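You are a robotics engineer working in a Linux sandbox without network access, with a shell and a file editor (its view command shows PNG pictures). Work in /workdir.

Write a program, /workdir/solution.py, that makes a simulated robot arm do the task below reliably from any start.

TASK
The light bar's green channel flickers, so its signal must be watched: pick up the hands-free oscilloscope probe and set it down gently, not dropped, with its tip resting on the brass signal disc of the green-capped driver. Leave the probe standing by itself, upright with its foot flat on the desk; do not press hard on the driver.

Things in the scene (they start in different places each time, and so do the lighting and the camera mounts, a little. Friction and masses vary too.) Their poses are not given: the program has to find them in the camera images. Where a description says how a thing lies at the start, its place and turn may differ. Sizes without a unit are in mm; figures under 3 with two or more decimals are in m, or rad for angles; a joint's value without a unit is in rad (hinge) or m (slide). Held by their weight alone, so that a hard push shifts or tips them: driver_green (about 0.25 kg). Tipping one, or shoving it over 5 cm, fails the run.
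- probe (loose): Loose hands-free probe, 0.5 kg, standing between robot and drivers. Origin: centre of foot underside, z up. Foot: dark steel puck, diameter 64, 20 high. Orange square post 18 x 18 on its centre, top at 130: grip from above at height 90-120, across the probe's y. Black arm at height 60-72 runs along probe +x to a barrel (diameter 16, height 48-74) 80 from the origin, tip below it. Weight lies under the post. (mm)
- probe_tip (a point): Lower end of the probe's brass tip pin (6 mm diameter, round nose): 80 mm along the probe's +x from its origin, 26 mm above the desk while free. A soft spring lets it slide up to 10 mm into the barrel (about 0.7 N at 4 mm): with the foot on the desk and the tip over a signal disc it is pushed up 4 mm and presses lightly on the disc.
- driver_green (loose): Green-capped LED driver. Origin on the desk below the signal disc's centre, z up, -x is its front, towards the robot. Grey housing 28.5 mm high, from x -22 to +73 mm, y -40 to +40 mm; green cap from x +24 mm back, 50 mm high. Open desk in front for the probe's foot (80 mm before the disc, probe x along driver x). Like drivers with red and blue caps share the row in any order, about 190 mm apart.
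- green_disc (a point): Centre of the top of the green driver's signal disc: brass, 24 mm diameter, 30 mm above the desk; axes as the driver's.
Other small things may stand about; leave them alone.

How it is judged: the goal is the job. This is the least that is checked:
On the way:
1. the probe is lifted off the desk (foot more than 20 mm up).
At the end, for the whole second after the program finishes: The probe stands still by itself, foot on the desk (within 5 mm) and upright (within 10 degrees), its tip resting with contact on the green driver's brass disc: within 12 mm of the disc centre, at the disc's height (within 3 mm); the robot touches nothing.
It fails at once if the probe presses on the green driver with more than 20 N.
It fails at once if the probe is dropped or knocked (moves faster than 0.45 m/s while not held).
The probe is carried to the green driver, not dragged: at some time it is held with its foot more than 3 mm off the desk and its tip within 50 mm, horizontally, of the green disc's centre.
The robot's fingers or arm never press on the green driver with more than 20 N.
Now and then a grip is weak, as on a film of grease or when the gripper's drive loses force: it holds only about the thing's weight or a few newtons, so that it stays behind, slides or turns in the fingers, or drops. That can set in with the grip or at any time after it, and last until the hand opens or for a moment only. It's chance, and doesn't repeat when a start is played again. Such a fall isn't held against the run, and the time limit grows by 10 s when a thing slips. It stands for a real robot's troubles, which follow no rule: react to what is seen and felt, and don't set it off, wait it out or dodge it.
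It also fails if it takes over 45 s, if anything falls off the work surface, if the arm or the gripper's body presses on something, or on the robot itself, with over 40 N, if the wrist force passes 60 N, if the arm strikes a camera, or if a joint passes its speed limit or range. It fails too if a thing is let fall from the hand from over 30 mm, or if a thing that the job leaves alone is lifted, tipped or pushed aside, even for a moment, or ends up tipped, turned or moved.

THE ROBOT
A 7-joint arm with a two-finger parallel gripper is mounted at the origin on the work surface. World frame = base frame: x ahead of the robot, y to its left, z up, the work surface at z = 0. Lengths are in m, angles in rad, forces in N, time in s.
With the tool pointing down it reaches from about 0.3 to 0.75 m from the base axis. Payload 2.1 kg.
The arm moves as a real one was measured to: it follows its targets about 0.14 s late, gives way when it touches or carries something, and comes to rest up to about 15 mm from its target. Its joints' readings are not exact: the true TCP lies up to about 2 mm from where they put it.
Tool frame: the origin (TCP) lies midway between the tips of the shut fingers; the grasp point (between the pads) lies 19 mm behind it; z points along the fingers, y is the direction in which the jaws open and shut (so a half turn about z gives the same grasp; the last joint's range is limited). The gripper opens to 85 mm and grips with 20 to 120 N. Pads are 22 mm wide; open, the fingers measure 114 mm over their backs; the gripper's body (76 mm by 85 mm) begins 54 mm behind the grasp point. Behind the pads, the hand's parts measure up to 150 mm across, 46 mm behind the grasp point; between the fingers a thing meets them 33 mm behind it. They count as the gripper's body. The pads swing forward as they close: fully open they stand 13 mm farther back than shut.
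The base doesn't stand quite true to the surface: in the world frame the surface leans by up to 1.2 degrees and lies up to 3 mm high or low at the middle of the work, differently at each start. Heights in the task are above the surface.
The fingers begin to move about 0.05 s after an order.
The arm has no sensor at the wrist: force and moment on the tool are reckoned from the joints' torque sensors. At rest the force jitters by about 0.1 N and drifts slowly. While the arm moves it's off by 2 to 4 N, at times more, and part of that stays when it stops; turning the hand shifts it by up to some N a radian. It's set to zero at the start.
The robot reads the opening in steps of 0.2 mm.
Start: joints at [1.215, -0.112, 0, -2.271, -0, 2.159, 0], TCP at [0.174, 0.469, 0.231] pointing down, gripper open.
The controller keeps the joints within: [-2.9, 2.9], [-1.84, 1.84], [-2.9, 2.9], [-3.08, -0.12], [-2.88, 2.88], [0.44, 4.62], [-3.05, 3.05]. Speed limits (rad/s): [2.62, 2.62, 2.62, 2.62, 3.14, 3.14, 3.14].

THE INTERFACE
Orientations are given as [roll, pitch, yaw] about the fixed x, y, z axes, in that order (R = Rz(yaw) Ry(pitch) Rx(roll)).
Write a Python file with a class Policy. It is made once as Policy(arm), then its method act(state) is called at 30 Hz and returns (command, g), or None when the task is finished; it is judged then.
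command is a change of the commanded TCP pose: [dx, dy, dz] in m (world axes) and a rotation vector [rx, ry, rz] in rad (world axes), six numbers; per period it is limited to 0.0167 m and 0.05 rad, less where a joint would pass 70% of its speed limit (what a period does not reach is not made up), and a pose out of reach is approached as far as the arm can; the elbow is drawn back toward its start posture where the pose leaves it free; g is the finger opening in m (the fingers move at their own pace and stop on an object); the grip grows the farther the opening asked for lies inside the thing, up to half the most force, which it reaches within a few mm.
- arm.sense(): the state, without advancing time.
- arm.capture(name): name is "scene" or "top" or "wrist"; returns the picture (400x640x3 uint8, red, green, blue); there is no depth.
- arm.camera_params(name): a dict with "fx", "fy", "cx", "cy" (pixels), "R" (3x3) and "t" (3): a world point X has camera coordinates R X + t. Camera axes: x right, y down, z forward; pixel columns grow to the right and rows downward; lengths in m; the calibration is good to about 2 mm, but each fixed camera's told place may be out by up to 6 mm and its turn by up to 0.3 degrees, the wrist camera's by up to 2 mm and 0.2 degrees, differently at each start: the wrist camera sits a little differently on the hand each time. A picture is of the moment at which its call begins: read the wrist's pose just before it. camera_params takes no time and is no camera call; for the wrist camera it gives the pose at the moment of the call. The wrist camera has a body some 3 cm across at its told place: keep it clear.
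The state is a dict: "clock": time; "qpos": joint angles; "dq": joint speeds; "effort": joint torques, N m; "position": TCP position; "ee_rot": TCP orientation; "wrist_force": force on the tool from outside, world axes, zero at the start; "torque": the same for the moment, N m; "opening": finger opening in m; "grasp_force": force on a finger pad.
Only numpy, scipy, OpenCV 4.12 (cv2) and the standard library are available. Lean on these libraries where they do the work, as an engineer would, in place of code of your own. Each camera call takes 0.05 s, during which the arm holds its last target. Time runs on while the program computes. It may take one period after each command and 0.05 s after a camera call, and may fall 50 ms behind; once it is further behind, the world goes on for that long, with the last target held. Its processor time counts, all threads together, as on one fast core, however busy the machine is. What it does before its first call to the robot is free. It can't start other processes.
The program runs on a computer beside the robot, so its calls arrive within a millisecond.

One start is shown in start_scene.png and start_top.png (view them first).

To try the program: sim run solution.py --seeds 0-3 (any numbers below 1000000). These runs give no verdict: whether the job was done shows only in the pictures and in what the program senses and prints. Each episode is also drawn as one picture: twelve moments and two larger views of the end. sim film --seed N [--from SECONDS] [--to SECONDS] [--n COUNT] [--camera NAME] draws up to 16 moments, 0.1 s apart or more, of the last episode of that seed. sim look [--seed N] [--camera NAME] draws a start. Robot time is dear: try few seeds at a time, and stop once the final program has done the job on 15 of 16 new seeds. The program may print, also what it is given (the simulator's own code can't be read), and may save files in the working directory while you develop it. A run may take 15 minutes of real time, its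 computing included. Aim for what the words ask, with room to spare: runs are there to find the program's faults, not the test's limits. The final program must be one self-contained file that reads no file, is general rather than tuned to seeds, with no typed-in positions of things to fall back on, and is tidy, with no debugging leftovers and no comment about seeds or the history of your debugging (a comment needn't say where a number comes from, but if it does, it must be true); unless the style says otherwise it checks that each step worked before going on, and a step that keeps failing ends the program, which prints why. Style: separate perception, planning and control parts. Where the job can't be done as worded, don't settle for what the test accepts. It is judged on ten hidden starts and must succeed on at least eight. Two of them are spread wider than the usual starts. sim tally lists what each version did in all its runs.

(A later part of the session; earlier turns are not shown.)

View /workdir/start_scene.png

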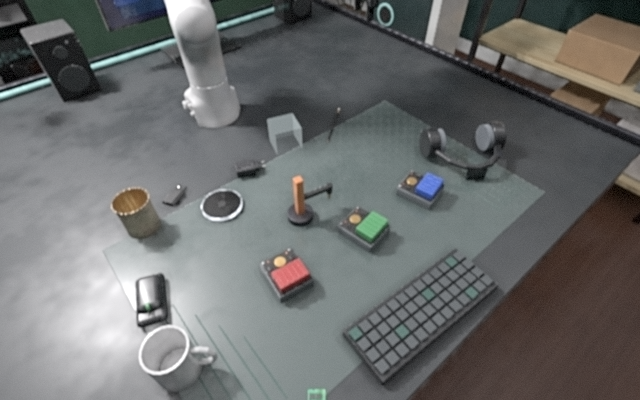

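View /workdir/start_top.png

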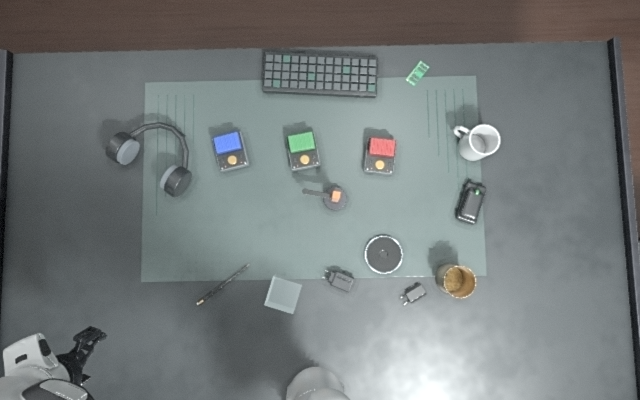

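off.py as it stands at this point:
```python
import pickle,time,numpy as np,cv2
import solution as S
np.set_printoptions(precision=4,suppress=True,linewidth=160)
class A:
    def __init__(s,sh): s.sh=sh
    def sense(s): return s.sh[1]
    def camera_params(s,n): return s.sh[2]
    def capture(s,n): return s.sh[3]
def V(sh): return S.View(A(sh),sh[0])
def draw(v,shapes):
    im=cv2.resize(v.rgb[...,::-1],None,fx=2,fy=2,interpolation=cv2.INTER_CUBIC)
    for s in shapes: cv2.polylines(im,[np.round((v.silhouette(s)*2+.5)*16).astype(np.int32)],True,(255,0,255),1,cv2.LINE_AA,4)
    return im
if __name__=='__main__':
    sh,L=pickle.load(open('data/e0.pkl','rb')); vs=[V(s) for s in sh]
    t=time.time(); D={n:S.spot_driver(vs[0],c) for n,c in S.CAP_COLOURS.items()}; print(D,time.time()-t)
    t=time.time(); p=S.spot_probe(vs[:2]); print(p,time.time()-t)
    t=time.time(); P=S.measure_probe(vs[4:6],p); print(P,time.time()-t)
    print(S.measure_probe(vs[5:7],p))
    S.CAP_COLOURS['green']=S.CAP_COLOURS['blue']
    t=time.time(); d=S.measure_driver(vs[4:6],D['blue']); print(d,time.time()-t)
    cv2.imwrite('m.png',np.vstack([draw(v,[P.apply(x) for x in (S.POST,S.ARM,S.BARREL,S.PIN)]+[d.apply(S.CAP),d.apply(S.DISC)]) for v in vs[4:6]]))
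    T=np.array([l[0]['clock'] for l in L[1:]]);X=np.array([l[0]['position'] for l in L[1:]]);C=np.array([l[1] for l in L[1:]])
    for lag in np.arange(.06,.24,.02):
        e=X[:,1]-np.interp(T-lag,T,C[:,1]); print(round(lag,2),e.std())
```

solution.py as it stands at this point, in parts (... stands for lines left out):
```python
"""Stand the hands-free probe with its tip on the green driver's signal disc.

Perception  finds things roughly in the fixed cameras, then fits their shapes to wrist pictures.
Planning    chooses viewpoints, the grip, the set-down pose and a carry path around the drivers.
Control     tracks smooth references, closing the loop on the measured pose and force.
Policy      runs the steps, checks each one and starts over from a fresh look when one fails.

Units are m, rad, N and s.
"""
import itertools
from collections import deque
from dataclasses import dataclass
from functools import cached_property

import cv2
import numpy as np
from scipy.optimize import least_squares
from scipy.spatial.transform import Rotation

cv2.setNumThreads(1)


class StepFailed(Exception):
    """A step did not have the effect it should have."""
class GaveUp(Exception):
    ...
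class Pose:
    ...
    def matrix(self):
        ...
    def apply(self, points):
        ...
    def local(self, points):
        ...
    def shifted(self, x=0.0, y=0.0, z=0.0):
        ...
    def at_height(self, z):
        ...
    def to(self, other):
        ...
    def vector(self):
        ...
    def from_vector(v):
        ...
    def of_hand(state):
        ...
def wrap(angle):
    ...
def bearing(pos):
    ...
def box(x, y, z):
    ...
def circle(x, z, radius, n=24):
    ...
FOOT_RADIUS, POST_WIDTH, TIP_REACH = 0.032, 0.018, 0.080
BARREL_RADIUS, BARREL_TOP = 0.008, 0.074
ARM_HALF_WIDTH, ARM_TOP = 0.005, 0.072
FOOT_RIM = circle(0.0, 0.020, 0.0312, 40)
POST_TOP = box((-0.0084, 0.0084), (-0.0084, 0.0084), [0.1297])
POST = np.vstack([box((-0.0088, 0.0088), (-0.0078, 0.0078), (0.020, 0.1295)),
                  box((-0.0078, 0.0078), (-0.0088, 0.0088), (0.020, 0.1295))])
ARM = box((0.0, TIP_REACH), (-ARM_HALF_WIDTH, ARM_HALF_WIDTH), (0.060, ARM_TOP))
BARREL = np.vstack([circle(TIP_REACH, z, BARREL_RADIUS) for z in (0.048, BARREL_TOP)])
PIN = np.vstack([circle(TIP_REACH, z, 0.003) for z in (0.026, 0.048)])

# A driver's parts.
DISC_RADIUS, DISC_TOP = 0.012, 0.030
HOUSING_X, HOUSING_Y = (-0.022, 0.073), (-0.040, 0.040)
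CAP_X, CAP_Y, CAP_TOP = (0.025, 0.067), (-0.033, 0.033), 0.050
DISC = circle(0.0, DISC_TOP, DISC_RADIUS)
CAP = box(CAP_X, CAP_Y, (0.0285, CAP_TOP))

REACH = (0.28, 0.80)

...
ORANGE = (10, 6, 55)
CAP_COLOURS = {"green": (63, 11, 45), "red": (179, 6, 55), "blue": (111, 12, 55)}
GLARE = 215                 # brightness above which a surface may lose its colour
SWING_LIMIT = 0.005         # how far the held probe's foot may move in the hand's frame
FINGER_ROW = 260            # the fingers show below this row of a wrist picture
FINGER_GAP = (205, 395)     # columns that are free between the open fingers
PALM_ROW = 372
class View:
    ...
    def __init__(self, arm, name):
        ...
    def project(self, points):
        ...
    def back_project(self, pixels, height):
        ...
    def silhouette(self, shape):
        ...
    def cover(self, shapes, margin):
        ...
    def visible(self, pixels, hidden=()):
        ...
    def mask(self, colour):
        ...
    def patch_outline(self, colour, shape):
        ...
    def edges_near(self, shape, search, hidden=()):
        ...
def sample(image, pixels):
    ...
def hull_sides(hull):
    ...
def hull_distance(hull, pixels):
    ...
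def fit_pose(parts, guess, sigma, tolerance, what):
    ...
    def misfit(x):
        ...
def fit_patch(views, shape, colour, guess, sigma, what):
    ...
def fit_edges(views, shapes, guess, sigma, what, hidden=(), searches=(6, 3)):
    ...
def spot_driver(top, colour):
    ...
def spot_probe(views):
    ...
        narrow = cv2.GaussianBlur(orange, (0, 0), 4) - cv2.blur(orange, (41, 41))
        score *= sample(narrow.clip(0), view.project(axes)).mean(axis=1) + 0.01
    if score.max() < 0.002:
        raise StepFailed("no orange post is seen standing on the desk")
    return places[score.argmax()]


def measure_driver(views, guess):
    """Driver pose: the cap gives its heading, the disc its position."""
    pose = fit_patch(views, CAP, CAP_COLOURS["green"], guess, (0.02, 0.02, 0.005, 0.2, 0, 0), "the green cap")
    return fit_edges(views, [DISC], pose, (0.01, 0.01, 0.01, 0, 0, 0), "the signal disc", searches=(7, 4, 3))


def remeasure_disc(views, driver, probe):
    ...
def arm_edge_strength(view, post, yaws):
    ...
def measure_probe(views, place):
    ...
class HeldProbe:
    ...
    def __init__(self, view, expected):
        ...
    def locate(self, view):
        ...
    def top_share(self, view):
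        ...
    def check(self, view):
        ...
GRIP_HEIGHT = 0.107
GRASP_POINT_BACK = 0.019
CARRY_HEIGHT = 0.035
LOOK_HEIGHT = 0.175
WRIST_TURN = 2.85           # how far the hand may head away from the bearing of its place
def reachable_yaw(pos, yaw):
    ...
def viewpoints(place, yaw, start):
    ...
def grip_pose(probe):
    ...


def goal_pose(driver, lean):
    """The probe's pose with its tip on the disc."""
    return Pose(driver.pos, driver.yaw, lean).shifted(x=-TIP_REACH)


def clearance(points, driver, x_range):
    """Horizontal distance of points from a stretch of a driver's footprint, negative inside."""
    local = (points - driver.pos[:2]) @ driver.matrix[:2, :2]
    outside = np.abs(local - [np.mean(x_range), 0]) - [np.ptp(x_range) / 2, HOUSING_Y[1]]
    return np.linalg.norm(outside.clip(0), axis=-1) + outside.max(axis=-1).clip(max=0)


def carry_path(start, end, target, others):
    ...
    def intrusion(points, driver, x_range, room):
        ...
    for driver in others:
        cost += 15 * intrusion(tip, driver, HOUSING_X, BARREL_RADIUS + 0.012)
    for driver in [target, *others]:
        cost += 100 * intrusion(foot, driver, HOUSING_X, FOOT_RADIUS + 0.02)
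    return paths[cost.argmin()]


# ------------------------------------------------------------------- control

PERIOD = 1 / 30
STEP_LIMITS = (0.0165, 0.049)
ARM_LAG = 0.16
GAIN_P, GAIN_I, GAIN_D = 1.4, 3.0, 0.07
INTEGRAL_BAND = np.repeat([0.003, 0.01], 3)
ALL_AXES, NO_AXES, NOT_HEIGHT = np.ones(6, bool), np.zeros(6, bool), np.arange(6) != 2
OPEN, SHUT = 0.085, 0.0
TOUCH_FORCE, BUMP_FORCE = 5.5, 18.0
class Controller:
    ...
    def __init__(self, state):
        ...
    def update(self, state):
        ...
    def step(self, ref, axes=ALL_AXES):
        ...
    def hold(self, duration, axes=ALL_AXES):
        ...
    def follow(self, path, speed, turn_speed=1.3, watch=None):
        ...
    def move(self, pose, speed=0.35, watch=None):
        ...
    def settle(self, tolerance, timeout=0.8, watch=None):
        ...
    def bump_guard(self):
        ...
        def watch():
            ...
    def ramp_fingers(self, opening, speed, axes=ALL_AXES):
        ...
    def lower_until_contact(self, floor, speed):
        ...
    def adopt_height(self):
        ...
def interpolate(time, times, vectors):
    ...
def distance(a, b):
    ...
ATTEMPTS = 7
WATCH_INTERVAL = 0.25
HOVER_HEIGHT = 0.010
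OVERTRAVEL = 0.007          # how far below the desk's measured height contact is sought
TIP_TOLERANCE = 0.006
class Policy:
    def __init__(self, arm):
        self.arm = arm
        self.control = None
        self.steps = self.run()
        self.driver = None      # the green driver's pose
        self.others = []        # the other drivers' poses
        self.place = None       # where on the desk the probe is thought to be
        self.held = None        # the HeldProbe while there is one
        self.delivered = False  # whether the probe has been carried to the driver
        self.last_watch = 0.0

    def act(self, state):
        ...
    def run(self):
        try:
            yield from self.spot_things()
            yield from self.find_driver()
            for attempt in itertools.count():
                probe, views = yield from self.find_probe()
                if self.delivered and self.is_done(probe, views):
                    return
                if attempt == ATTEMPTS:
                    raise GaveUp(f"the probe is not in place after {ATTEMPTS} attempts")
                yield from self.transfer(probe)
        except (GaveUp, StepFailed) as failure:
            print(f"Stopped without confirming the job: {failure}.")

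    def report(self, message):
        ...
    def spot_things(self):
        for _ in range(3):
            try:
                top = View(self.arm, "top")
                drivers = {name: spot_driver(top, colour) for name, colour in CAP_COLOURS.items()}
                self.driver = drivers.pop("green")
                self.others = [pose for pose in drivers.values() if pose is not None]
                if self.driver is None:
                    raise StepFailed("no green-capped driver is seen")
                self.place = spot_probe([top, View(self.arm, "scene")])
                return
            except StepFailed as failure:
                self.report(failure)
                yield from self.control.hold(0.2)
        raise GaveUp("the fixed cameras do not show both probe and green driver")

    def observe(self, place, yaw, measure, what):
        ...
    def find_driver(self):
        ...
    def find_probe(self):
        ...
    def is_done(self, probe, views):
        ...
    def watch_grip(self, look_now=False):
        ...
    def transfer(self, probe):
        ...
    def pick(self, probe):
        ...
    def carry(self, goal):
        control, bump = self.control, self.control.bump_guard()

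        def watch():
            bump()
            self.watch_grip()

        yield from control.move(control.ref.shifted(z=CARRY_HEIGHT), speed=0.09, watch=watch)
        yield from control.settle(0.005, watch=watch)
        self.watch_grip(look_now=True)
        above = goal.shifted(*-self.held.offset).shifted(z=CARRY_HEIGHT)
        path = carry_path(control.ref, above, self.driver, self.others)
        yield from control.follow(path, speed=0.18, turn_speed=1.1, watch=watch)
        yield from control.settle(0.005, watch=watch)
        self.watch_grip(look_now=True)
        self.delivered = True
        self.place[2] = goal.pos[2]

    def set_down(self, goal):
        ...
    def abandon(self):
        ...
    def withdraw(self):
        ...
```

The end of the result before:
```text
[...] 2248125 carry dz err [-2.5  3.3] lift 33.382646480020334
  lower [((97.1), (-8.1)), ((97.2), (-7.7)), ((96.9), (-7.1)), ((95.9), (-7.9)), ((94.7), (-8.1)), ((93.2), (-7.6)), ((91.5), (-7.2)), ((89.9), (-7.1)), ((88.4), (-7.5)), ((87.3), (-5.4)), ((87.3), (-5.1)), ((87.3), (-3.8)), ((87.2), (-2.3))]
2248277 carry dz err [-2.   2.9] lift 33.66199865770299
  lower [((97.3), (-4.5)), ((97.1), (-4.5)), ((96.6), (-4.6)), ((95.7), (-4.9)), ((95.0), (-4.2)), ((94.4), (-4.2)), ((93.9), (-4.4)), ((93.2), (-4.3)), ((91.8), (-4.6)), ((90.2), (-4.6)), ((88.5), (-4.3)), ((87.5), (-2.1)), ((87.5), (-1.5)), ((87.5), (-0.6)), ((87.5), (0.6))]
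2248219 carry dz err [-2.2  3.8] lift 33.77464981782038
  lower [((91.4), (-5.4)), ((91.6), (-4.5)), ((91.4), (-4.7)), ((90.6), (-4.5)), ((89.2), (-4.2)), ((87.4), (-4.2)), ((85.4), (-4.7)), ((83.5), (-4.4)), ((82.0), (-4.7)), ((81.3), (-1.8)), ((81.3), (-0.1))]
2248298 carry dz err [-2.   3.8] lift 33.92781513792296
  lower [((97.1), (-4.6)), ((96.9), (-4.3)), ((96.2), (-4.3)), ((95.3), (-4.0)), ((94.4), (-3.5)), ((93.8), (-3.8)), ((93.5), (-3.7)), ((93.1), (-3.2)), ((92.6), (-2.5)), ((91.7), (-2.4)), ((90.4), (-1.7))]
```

```bash
cd /workdir; mkdir -p looks; time (for s in $(seq 100 159); do for c in top scene; do f=$(sim look --seed $s --camera $c | awk '{print $2}'); cp $f looks/${c}_$s.png; done; done); cat > t4.py <<'E'
from off import *
SH=pickle.load(open('data/e0.pkl','rb'))[0]
T=[];U=[]
for s in range(100,160):
    v=V(('top',SH[0][1],SH[0][2],cv2.imread(f'looks/top_{s}.png')[...,::-1].copy()))
    w=V(('scene',SH[1][1],SH[1][2],cv2.imread(f'looks/scene_{s}.png')[...,::-1].copy()))
    im=v.rgb[...,::-1].copy()
    for n,c in S.CAP_COLOURS.items():
        d=S.spot_driver(v,c)
        if d is None: print(s,n,'missing'); continue
        cv2.circle(im,tuple(v.project(d.apply([0,0,.03])).round().astype(int)),2,{'green':(0,160,0),'red':(0,0,255),'blue':(255,0,0)}[n],-1)
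    im[v.mask(S.ORANGE)>0]=(255,0,255); T.append(im[90:290,180:450])
    im=w.rgb[...,::-1].copy(); im[w.mask(S.ORANGE)>0]=(255,0,255); U.append(im[90:290,180:450])
cv2.imwrite('m.png',np.vstack([np.hstack(T[i:i+6]) for i in range(0,60,6)]))
cv2.imwrite('m2.png',np.vstack([np.hstack(U[i:i+6]) for i in range(0,60,6)]))
E
python3 t4.py
```

View /workdir/m.png

View /workdir/m2.png

```text

real	4m25.597s
user	0m5.263s
sys	0m1.501s
```

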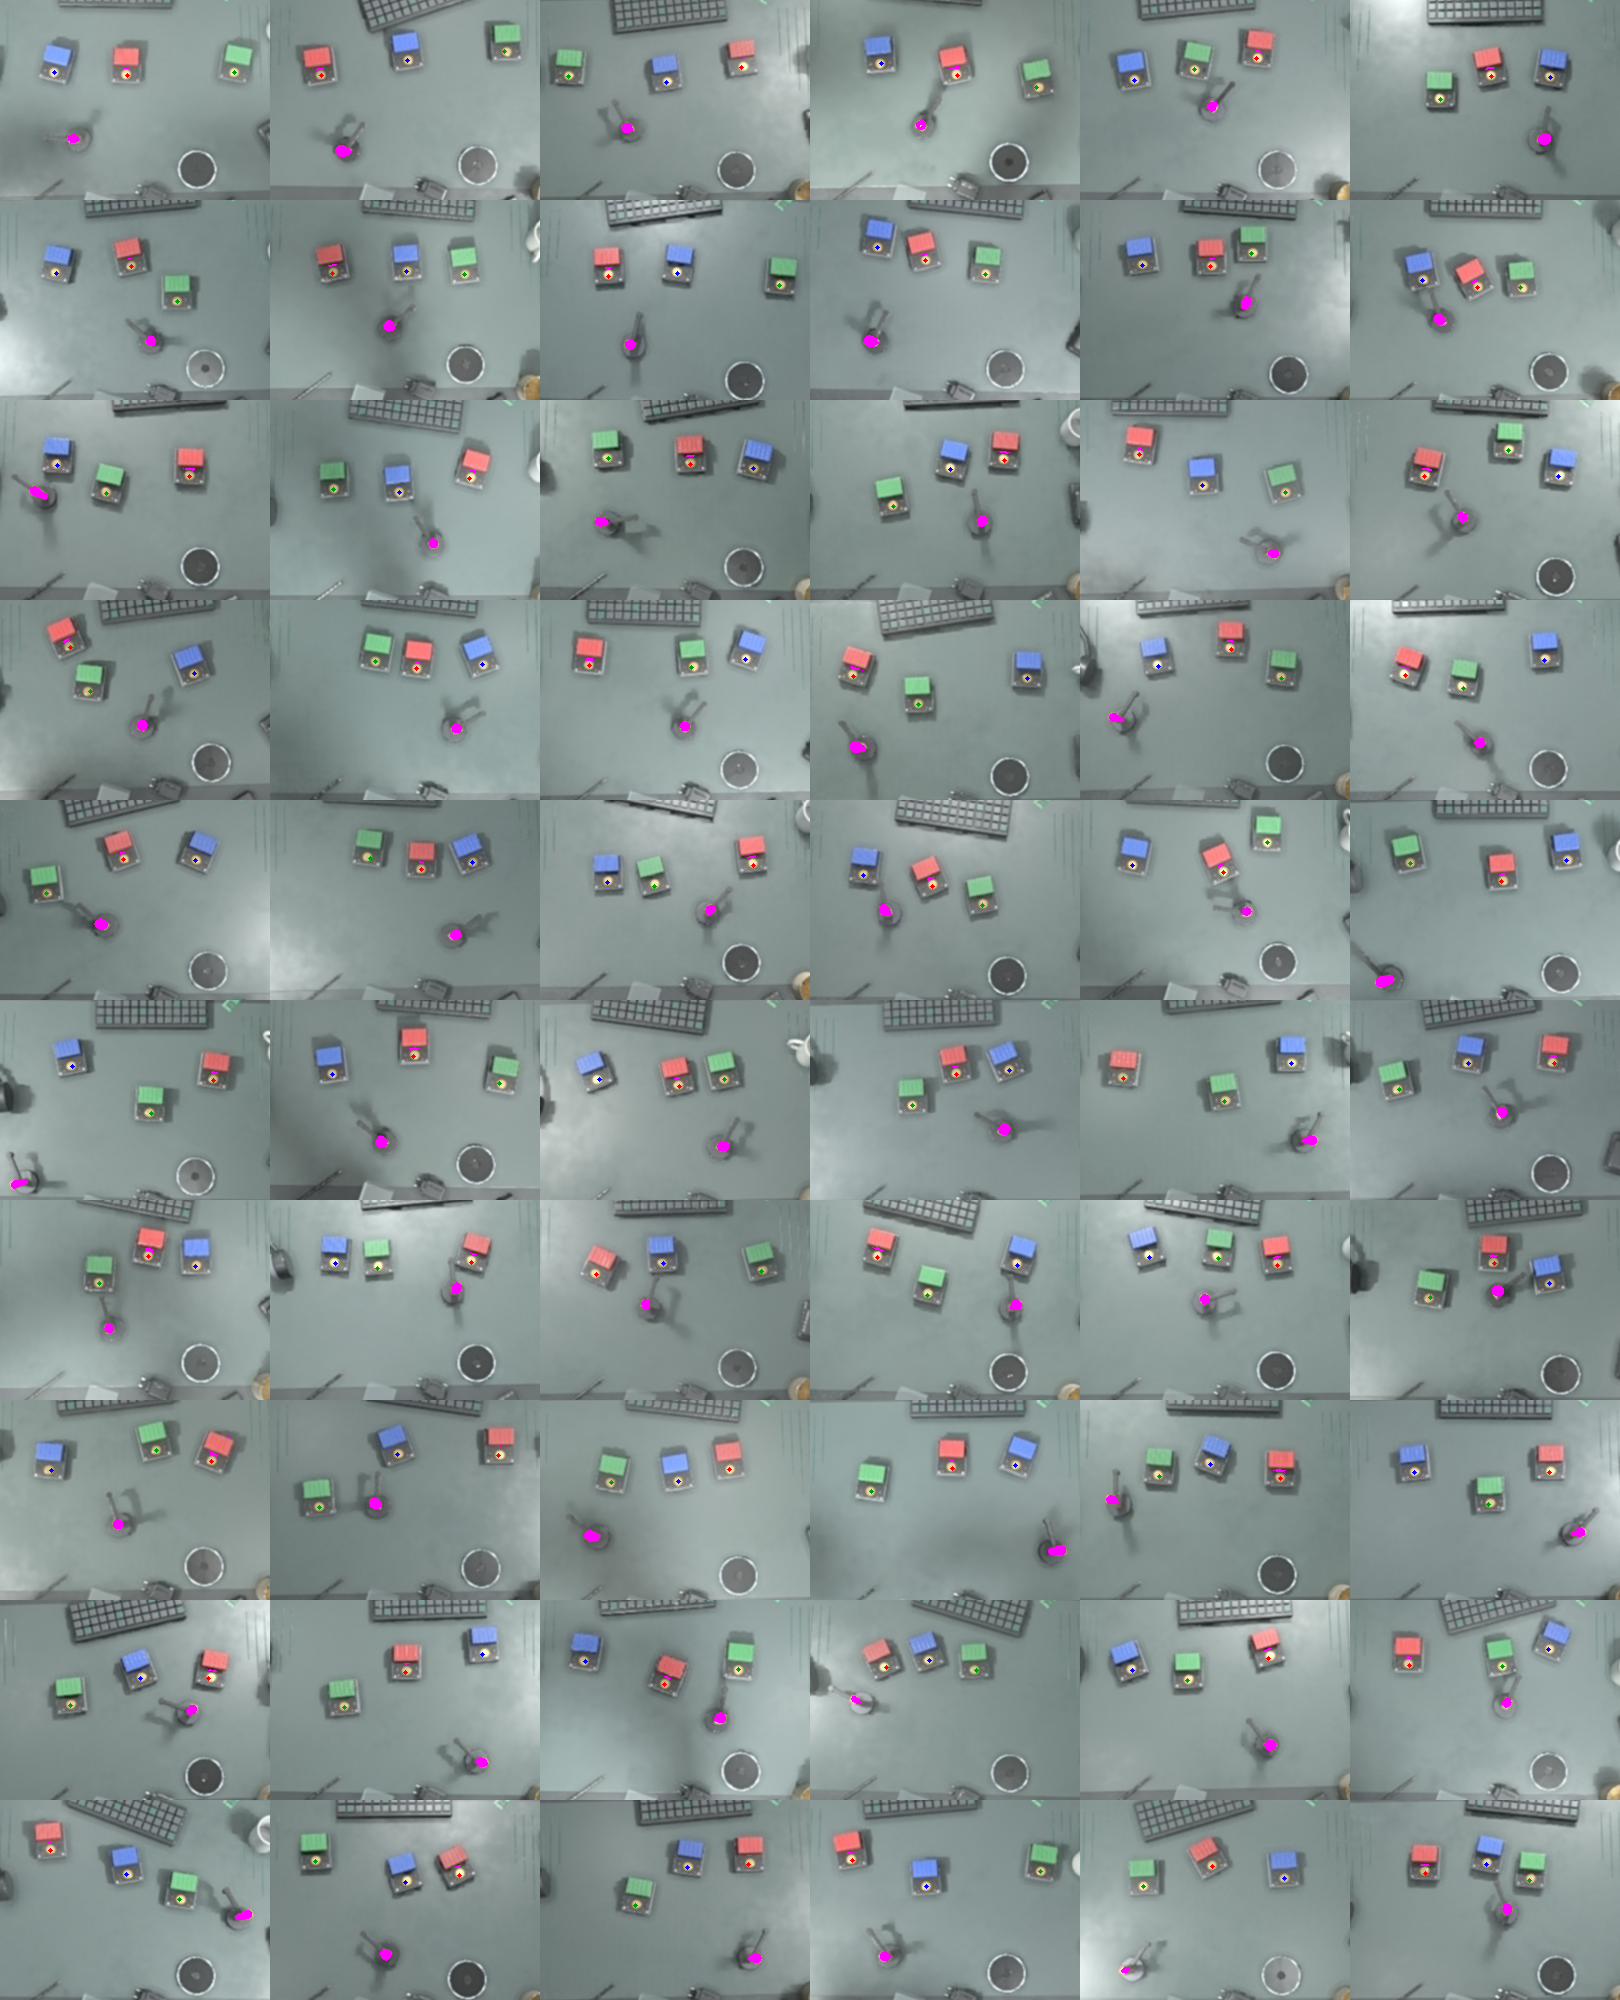

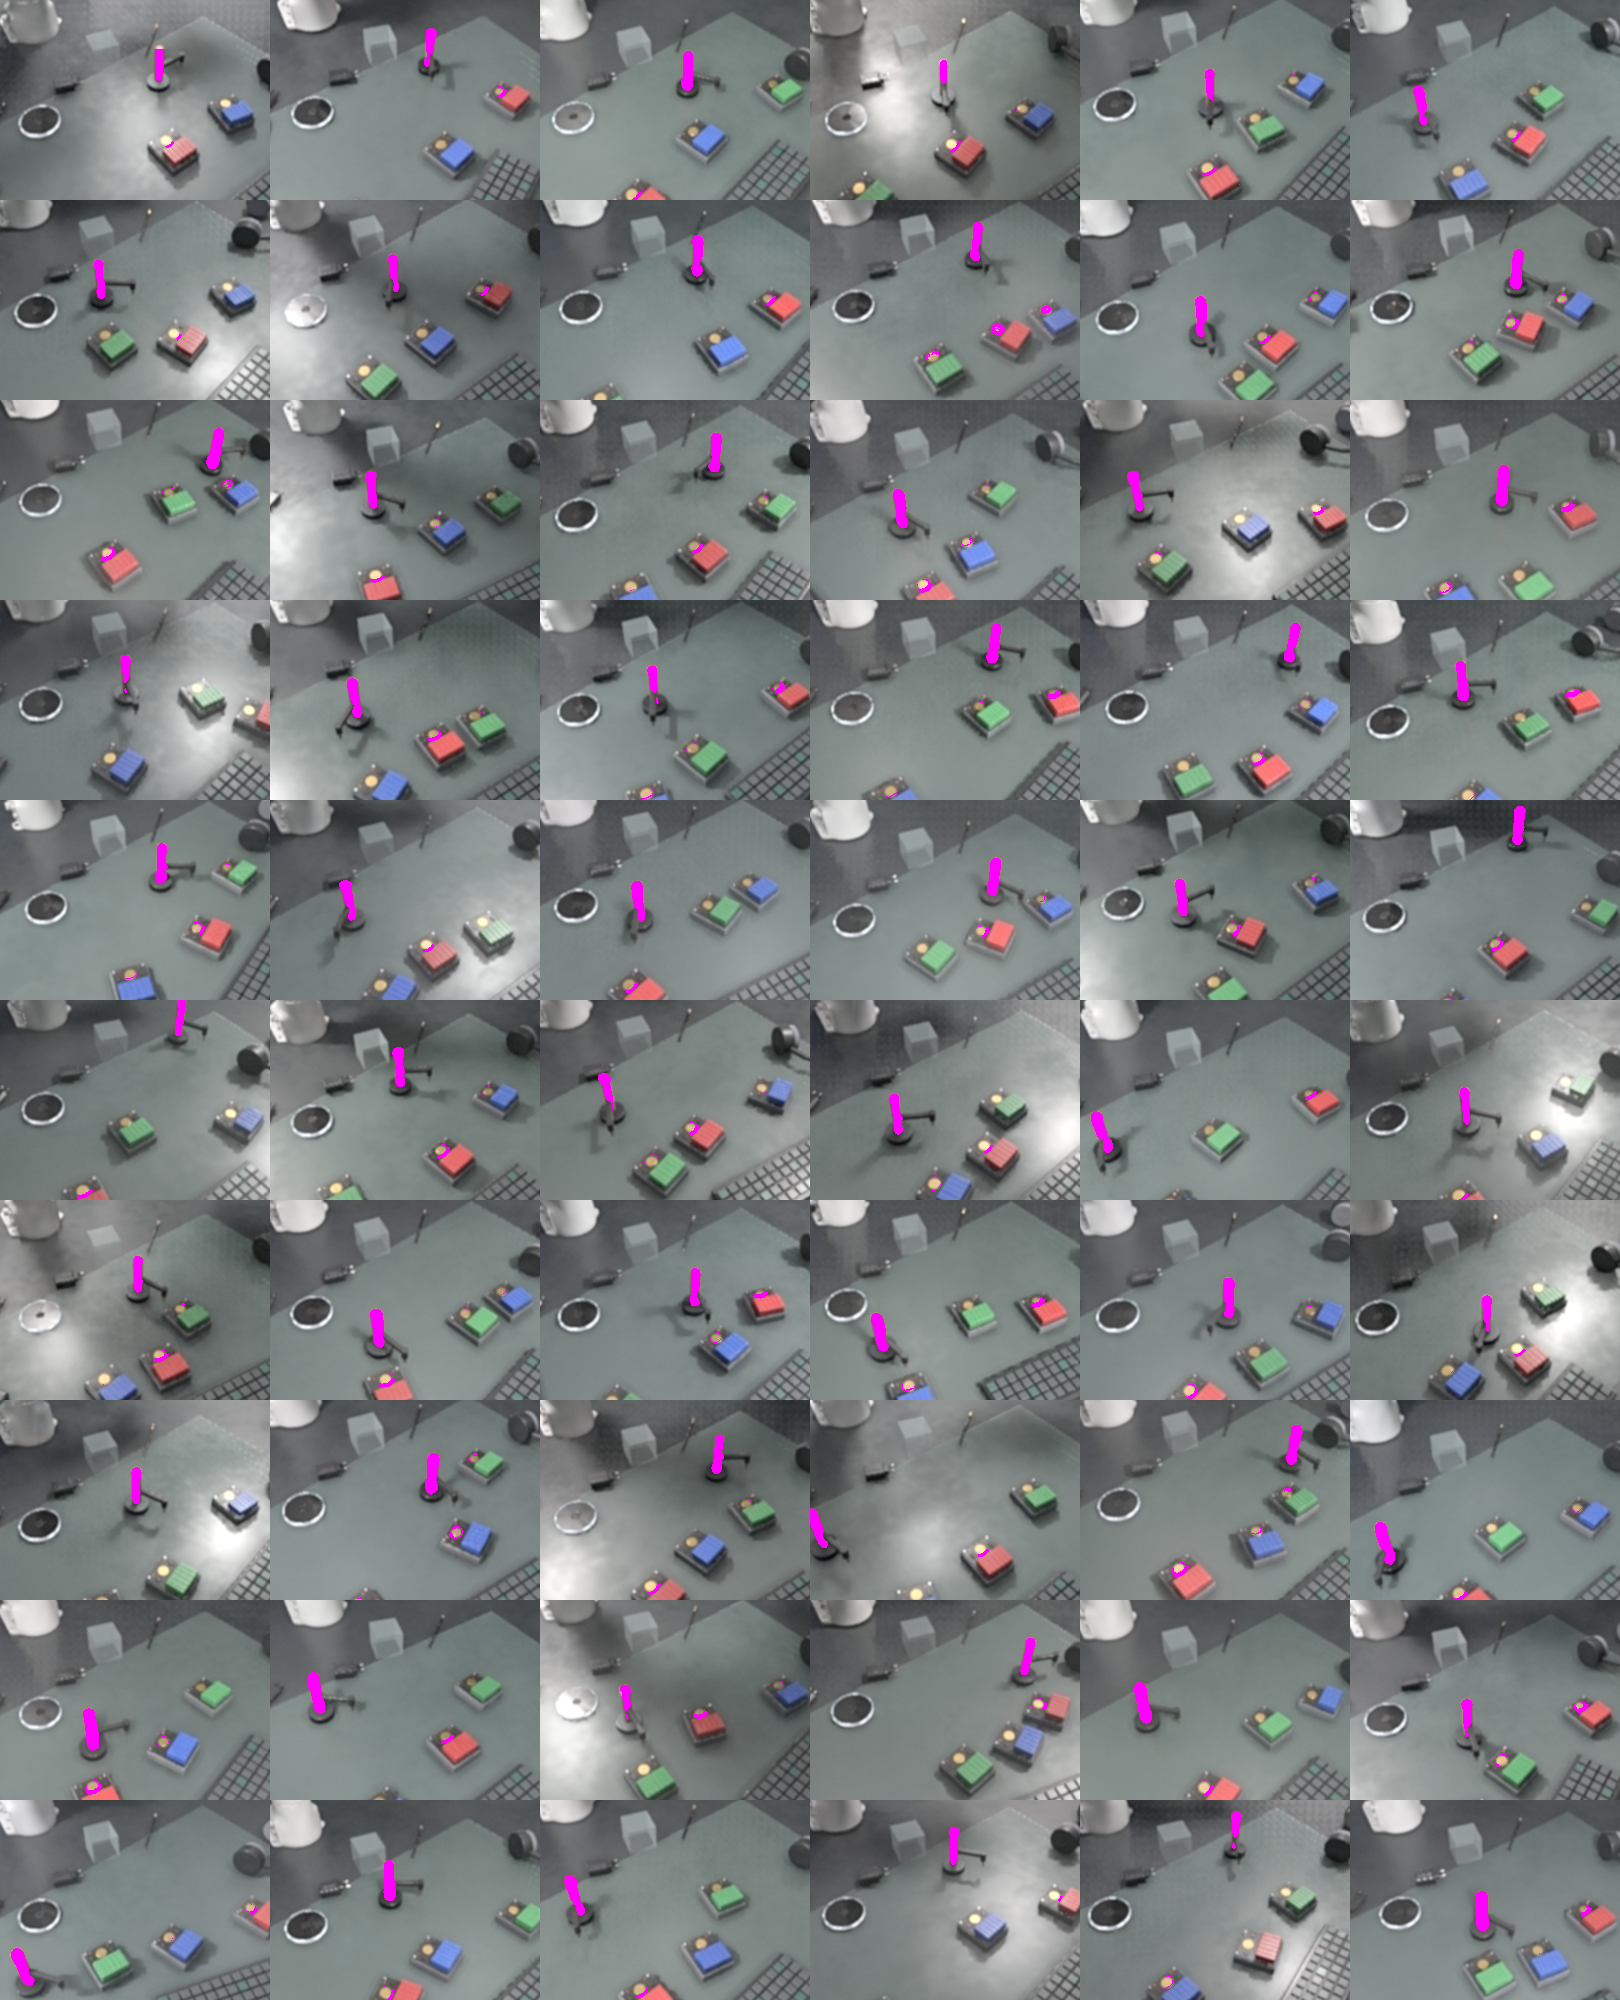

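```bash
cd /workdir; cat > t5.py <<'E'
from off import *
T=[]
for s in (100,101,105,114,123,129,130,143,145,151,154,158):
    im=cv2.GaussianBlur(cv2.imread(f'looks/top_{s}.png'),(3,3),0)
    e=cv2.Canny(im,45,90,L2gradient=True); im[e>0]=(255,0,255); T.append(im[60:340,90:540])
cv2.imwrite('m.png',np.vstack([np.hstack(T[i:i+3]) for i in range(0,12,3)]))
E
python3 t5.py
```

View /workdir/m.png

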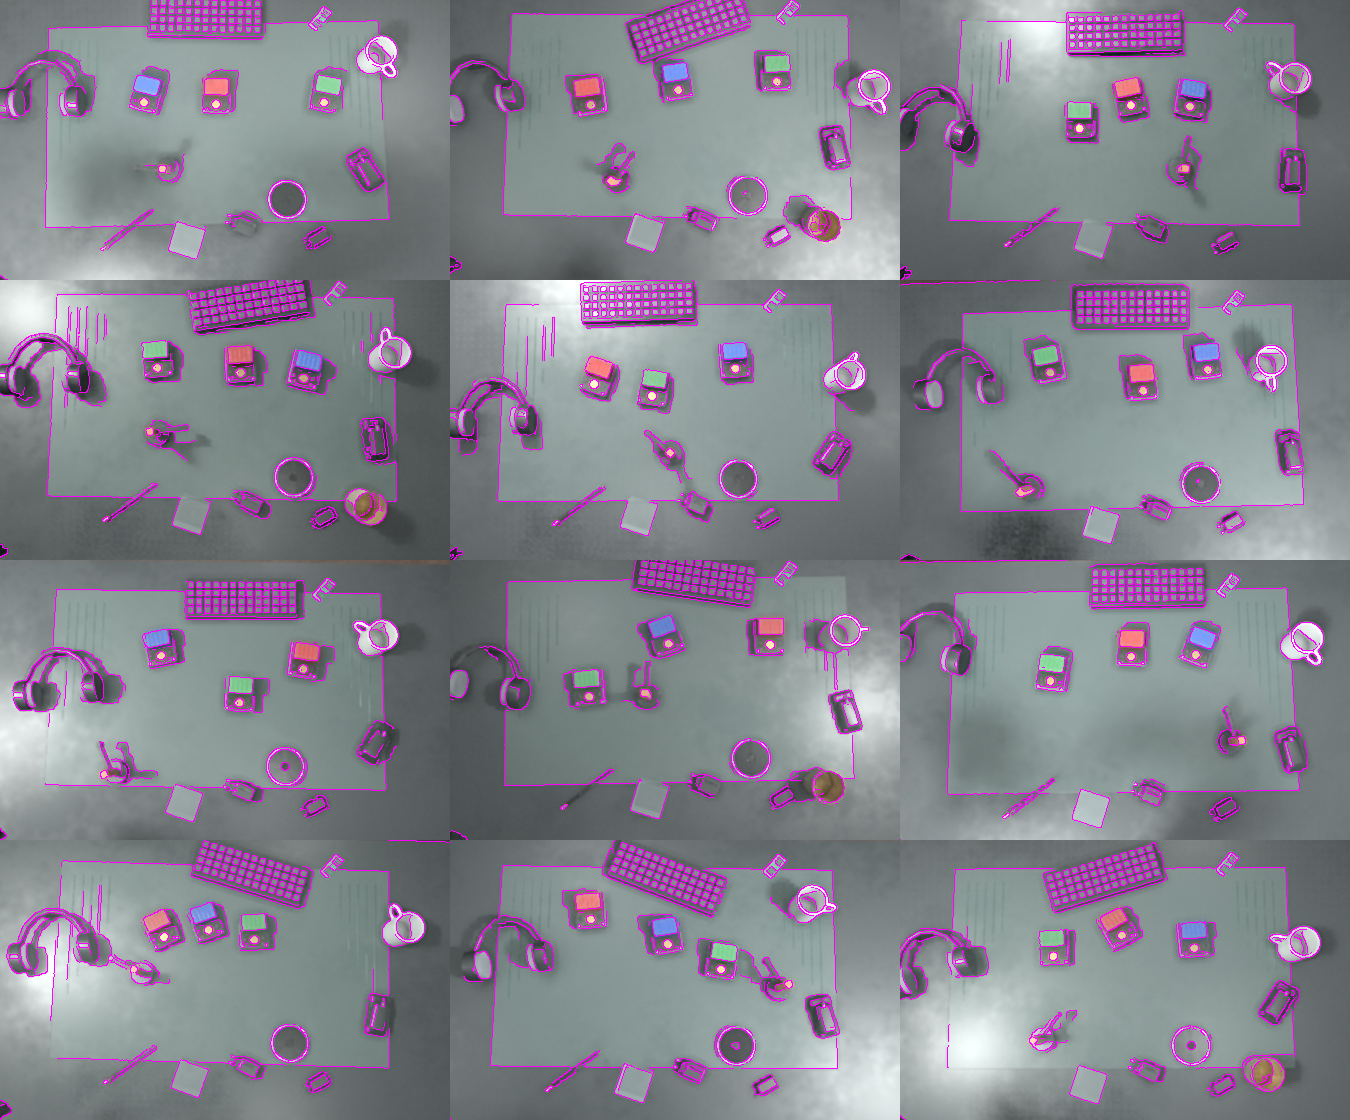

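```bash
cd /workdir; python3 - <<'E'
s=open('solution.py').read()
def rep(a,b):
    global s
    assert s.count(a)==1,a
    s=s.replace(a,b)
def between(a,b,new):
    global s
    i=s.index(a); j=s.index(b,i) if b else len(s); s=s[:i]+new+s[j:]
rep("from scipy.spatial.transform","from scipy.spatial import KDTree\nfrom scipy.spatial.transform")
rep("def measure_driver(",'''def spot_outlines(top):
    """Places on the desk where the top view shows the edge of anything."""
    rows, columns = np.nonzero(cv2.Canny(top.rgb, 45, 90, L2gradient=True))
    return top.back_project(np.column_stack([columns, rows]), 0.02)[:, :2]


def measure_driver(''')
between("def clearance(","# ------------------------------------------------------------------- control",'''def clearance(points, pose, x_range, half_width=HOUSING_HALF_WIDTH):
    """Horizontal distance of points from a rectangle along a pose's x axis, negative inside."""
    local = (points - pose.pos[:2]) @ pose.matrix[:2, :2]
    outside = np.abs(local - [np.mean(x_range), 0]) - [np.ptp(x_range) / 2, half_width]
    return np.linalg.norm(outside.clip(0), axis=-1) + outside.max(axis=-1).clip(max=0)


class CarryPlanner:
    """Finds short curves on which the probe could be stood down at any point."""

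    def __init__(self, outlines, probe, target, others):
        self.target, self.others = target, others
        clutter = (clearance(outlines, probe, (0, 0), 0) > FOOT_RADIUS + 0.025)
        clutter &= clearance(outlines, probe, (0, TIP_REACH), 0) > 0.035
        for driver in [target, *others]:
            clutter &= clearance(outlines, driver, HOUSING_X) > 0.025
        self.clutter = KDTree(outlines[clutter])

    def path(self, start, end):
        """Pose vectors along the cheapest of many curves that bend to or from the row of drivers."""
        u = np.linspace(0, 1, 30)[:, None]
        a, b = start.vector(), end.vector()
        back = -np.mean([driver.matrix[:2, 0] for driver in [self.target, *self.others]], axis=0)
        pulls = (-0.12, -0.06, -0.03, 0.0, 0.03, 0.06, 0.10, 0.15, 0.22)
        options = np.array(list(itertools.product(pulls, pulls, (-1, 0, 1))))[:, None]
        start_pull, end_pull, early_turn = np.split(options, 3, axis=2)
        paths = np.tile(a + u * (b - a), (len(options), 1, 1))
        paths[..., :2] += 3 * u * (1 - u) * ((1 - u) * start_pull + u * end_pull) * back
        paths[..., 3:4] += u * (1 - u) * early_turn * (b[3] - a[3])
        return paths[(self.cost(paths) + 0.005 * np.abs(early_turn.ravel())).argmin()]

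    def cost(self, paths):
        """Length, plus how deeply foot and tip come into the margins around things."""
        foot, yaw = paths[..., :2], paths[..., 3]
        tip = foot + TIP_REACH * np.stack([np.cos(yaw), np.sin(yaw)], axis=-1)
        foot_room, tip_room = FOOT_RADIUS + 0.02, BARREL_RADIUS + 0.015
        terms = [(20, foot_room - self.clutter.query(foot, distance_upper_bound=foot_room)[0]),
                 (10, tip_room - self.clutter.query(tip, distance_upper_bound=tip_room)[0]),
                 (15, BARREL_RADIUS + 0.008 - clearance(tip, self.target, CAP_X))]
        terms += [(15, tip_room - clearance(tip, driver, HOUSING_X)) for driver in self.others]
        terms += [(150, foot_room - clearance(foot, driver, HOUSING_X)) for driver in [self.target, *self.others]]
        length = np.linalg.norm(np.diff(foot, axis=1), axis=-1).sum(axis=1)
        return length + sum(weight * depth.clip(0).mean(axis=1) for weight, depth in terms)


''')
rep("clutter = (clearance(outlines, probe, (0, 0), 0) > FOOT_RADIUS + 0.025)","clutter = clearance(outlines, probe, (0, 0), 0) > FOOT_RADIUS + 0.025")
rep("HOUSING_X, HOUSING_Y = (-0.022, 0.073), (-0.040, 0.040)","HOUSING_X, HOUSING_HALF_WIDTH = (-0.022, 0.073), 0.040")
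rep("a carry path around the drivers.","a carry path clear of other things.")
rep("        self.place = None  ","        self.outlines = None    # where anything stood on the desk at the start\n        self.planner = None\n        self.place = None  ")
rep("                self.place = spot_probe(","                self.outlines = spot_outlines(top)\n                self.place = spot_probe(")
between("            for attempt in itertools.count():","        except (GaveUp",'''            probe, _ = yield from self.find_probe()
            self.planner = CarryPlanner(self.outlines, probe, self.driver, self.others)
            for _ in range(ATTEMPTS):
                yield from self.transfer(probe)
                probe, views = yield from self.find_probe()
                if self.delivered and self.is_done(probe, views):
                    return
            raise GaveUp(f"the probe is not in place after {ATTEMPTS} attempts")
''')
rep("except (GaveUp, StepFailed) as","except GaveUp as")
rep("carry_path(control.ref, above, self.driver, self.others)","self.planner.path(control.ref, above)")
open('solution.py','w').write(s)
w=open('wrap.txt').read().replace("_w('carry_path',False); ",""); open('wrap.txt','w').write(w)
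E
cat > t6.py <<'E'
from off import *
SH=pickle.load(open('data/e0.pkl','rb'))[0]
T=[]
for s in (100,101,102,108,111,112,114,118,124,127,128,129,130,134,137,139,141,143,145,146,151,152,154,157):
    v=V(('top',SH[0][1],SH[0][2],cv2.imread(f'looks/top_{s}.png')[...,::-1].copy()))
    D={n:S.spot_driver(v,c) for n,c in S.CAP_COLOURS.items()}; g=D.pop('green')
    m=cv2.GaussianBlur(v.mask(S.ORANGE).astype('f4'),(0,0),3)[140:290,170:450]; r,c=np.unravel_index(m.argmax(),m.shape)
    p=v.back_project(np.array([[c+170.,r+140]]),.11)[0]*[1,1,0]; ys=np.linspace(-1.8,1.8,90)
    P=S.Pose(p,ys[S.arm_edge_strength(v,S.Pose(p,0.),ys)[0].argmax()])
    t=time.time(); pl=S.CarryPlanner(S.spot_outlines(v),P,g,list(D.values())); t1=time.time(); path=pl.path(P,S.goal_pose(g,(0,0))); print(round(t1-t,3),round(time.time()-t1,3),end='; ')
    im=v.rgb[...,::-1].copy()
    for q in path[::2]:
        Q=S.Pose.from_vector(q); cv2.polylines(im,[v.silhouette(Q.apply(S.FOOT_RIM)).round().astype('i4')],True,(0,255,255)); cv2.circle(im,tuple(v.project(Q.apply([.08,0,.03])).round().astype(int)),2,(255,0,255),-1)
    T.append(im[80:320,130:500])
cv2.imwrite('m.png',np.vstack([np.hstack(T[i:i+4]) for i in range(0,24,4)]))
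E
python3 t6.py
```

View /workdir/m.png

```text
0.012 0.008; 0.01 0.01; 0.011 0.009; 0.011 0.008; 0.01 0.01; 0.011 0.009; 0.013 0.009; 0.011 0.011; 0.01 0.008; 0.01 0.009; 0.01 0.009; 0.01 0.009; 0.01 0.01; 0.01 0.009; 0.011 0.01; 0.012 0.011; 0.013 0.008; 0.01 0.009; 0.01 0.009; 0.011 0.008; 0.012 0.01; 0.011 0.009; 0.014 0.013; 0.013 0.011;
```

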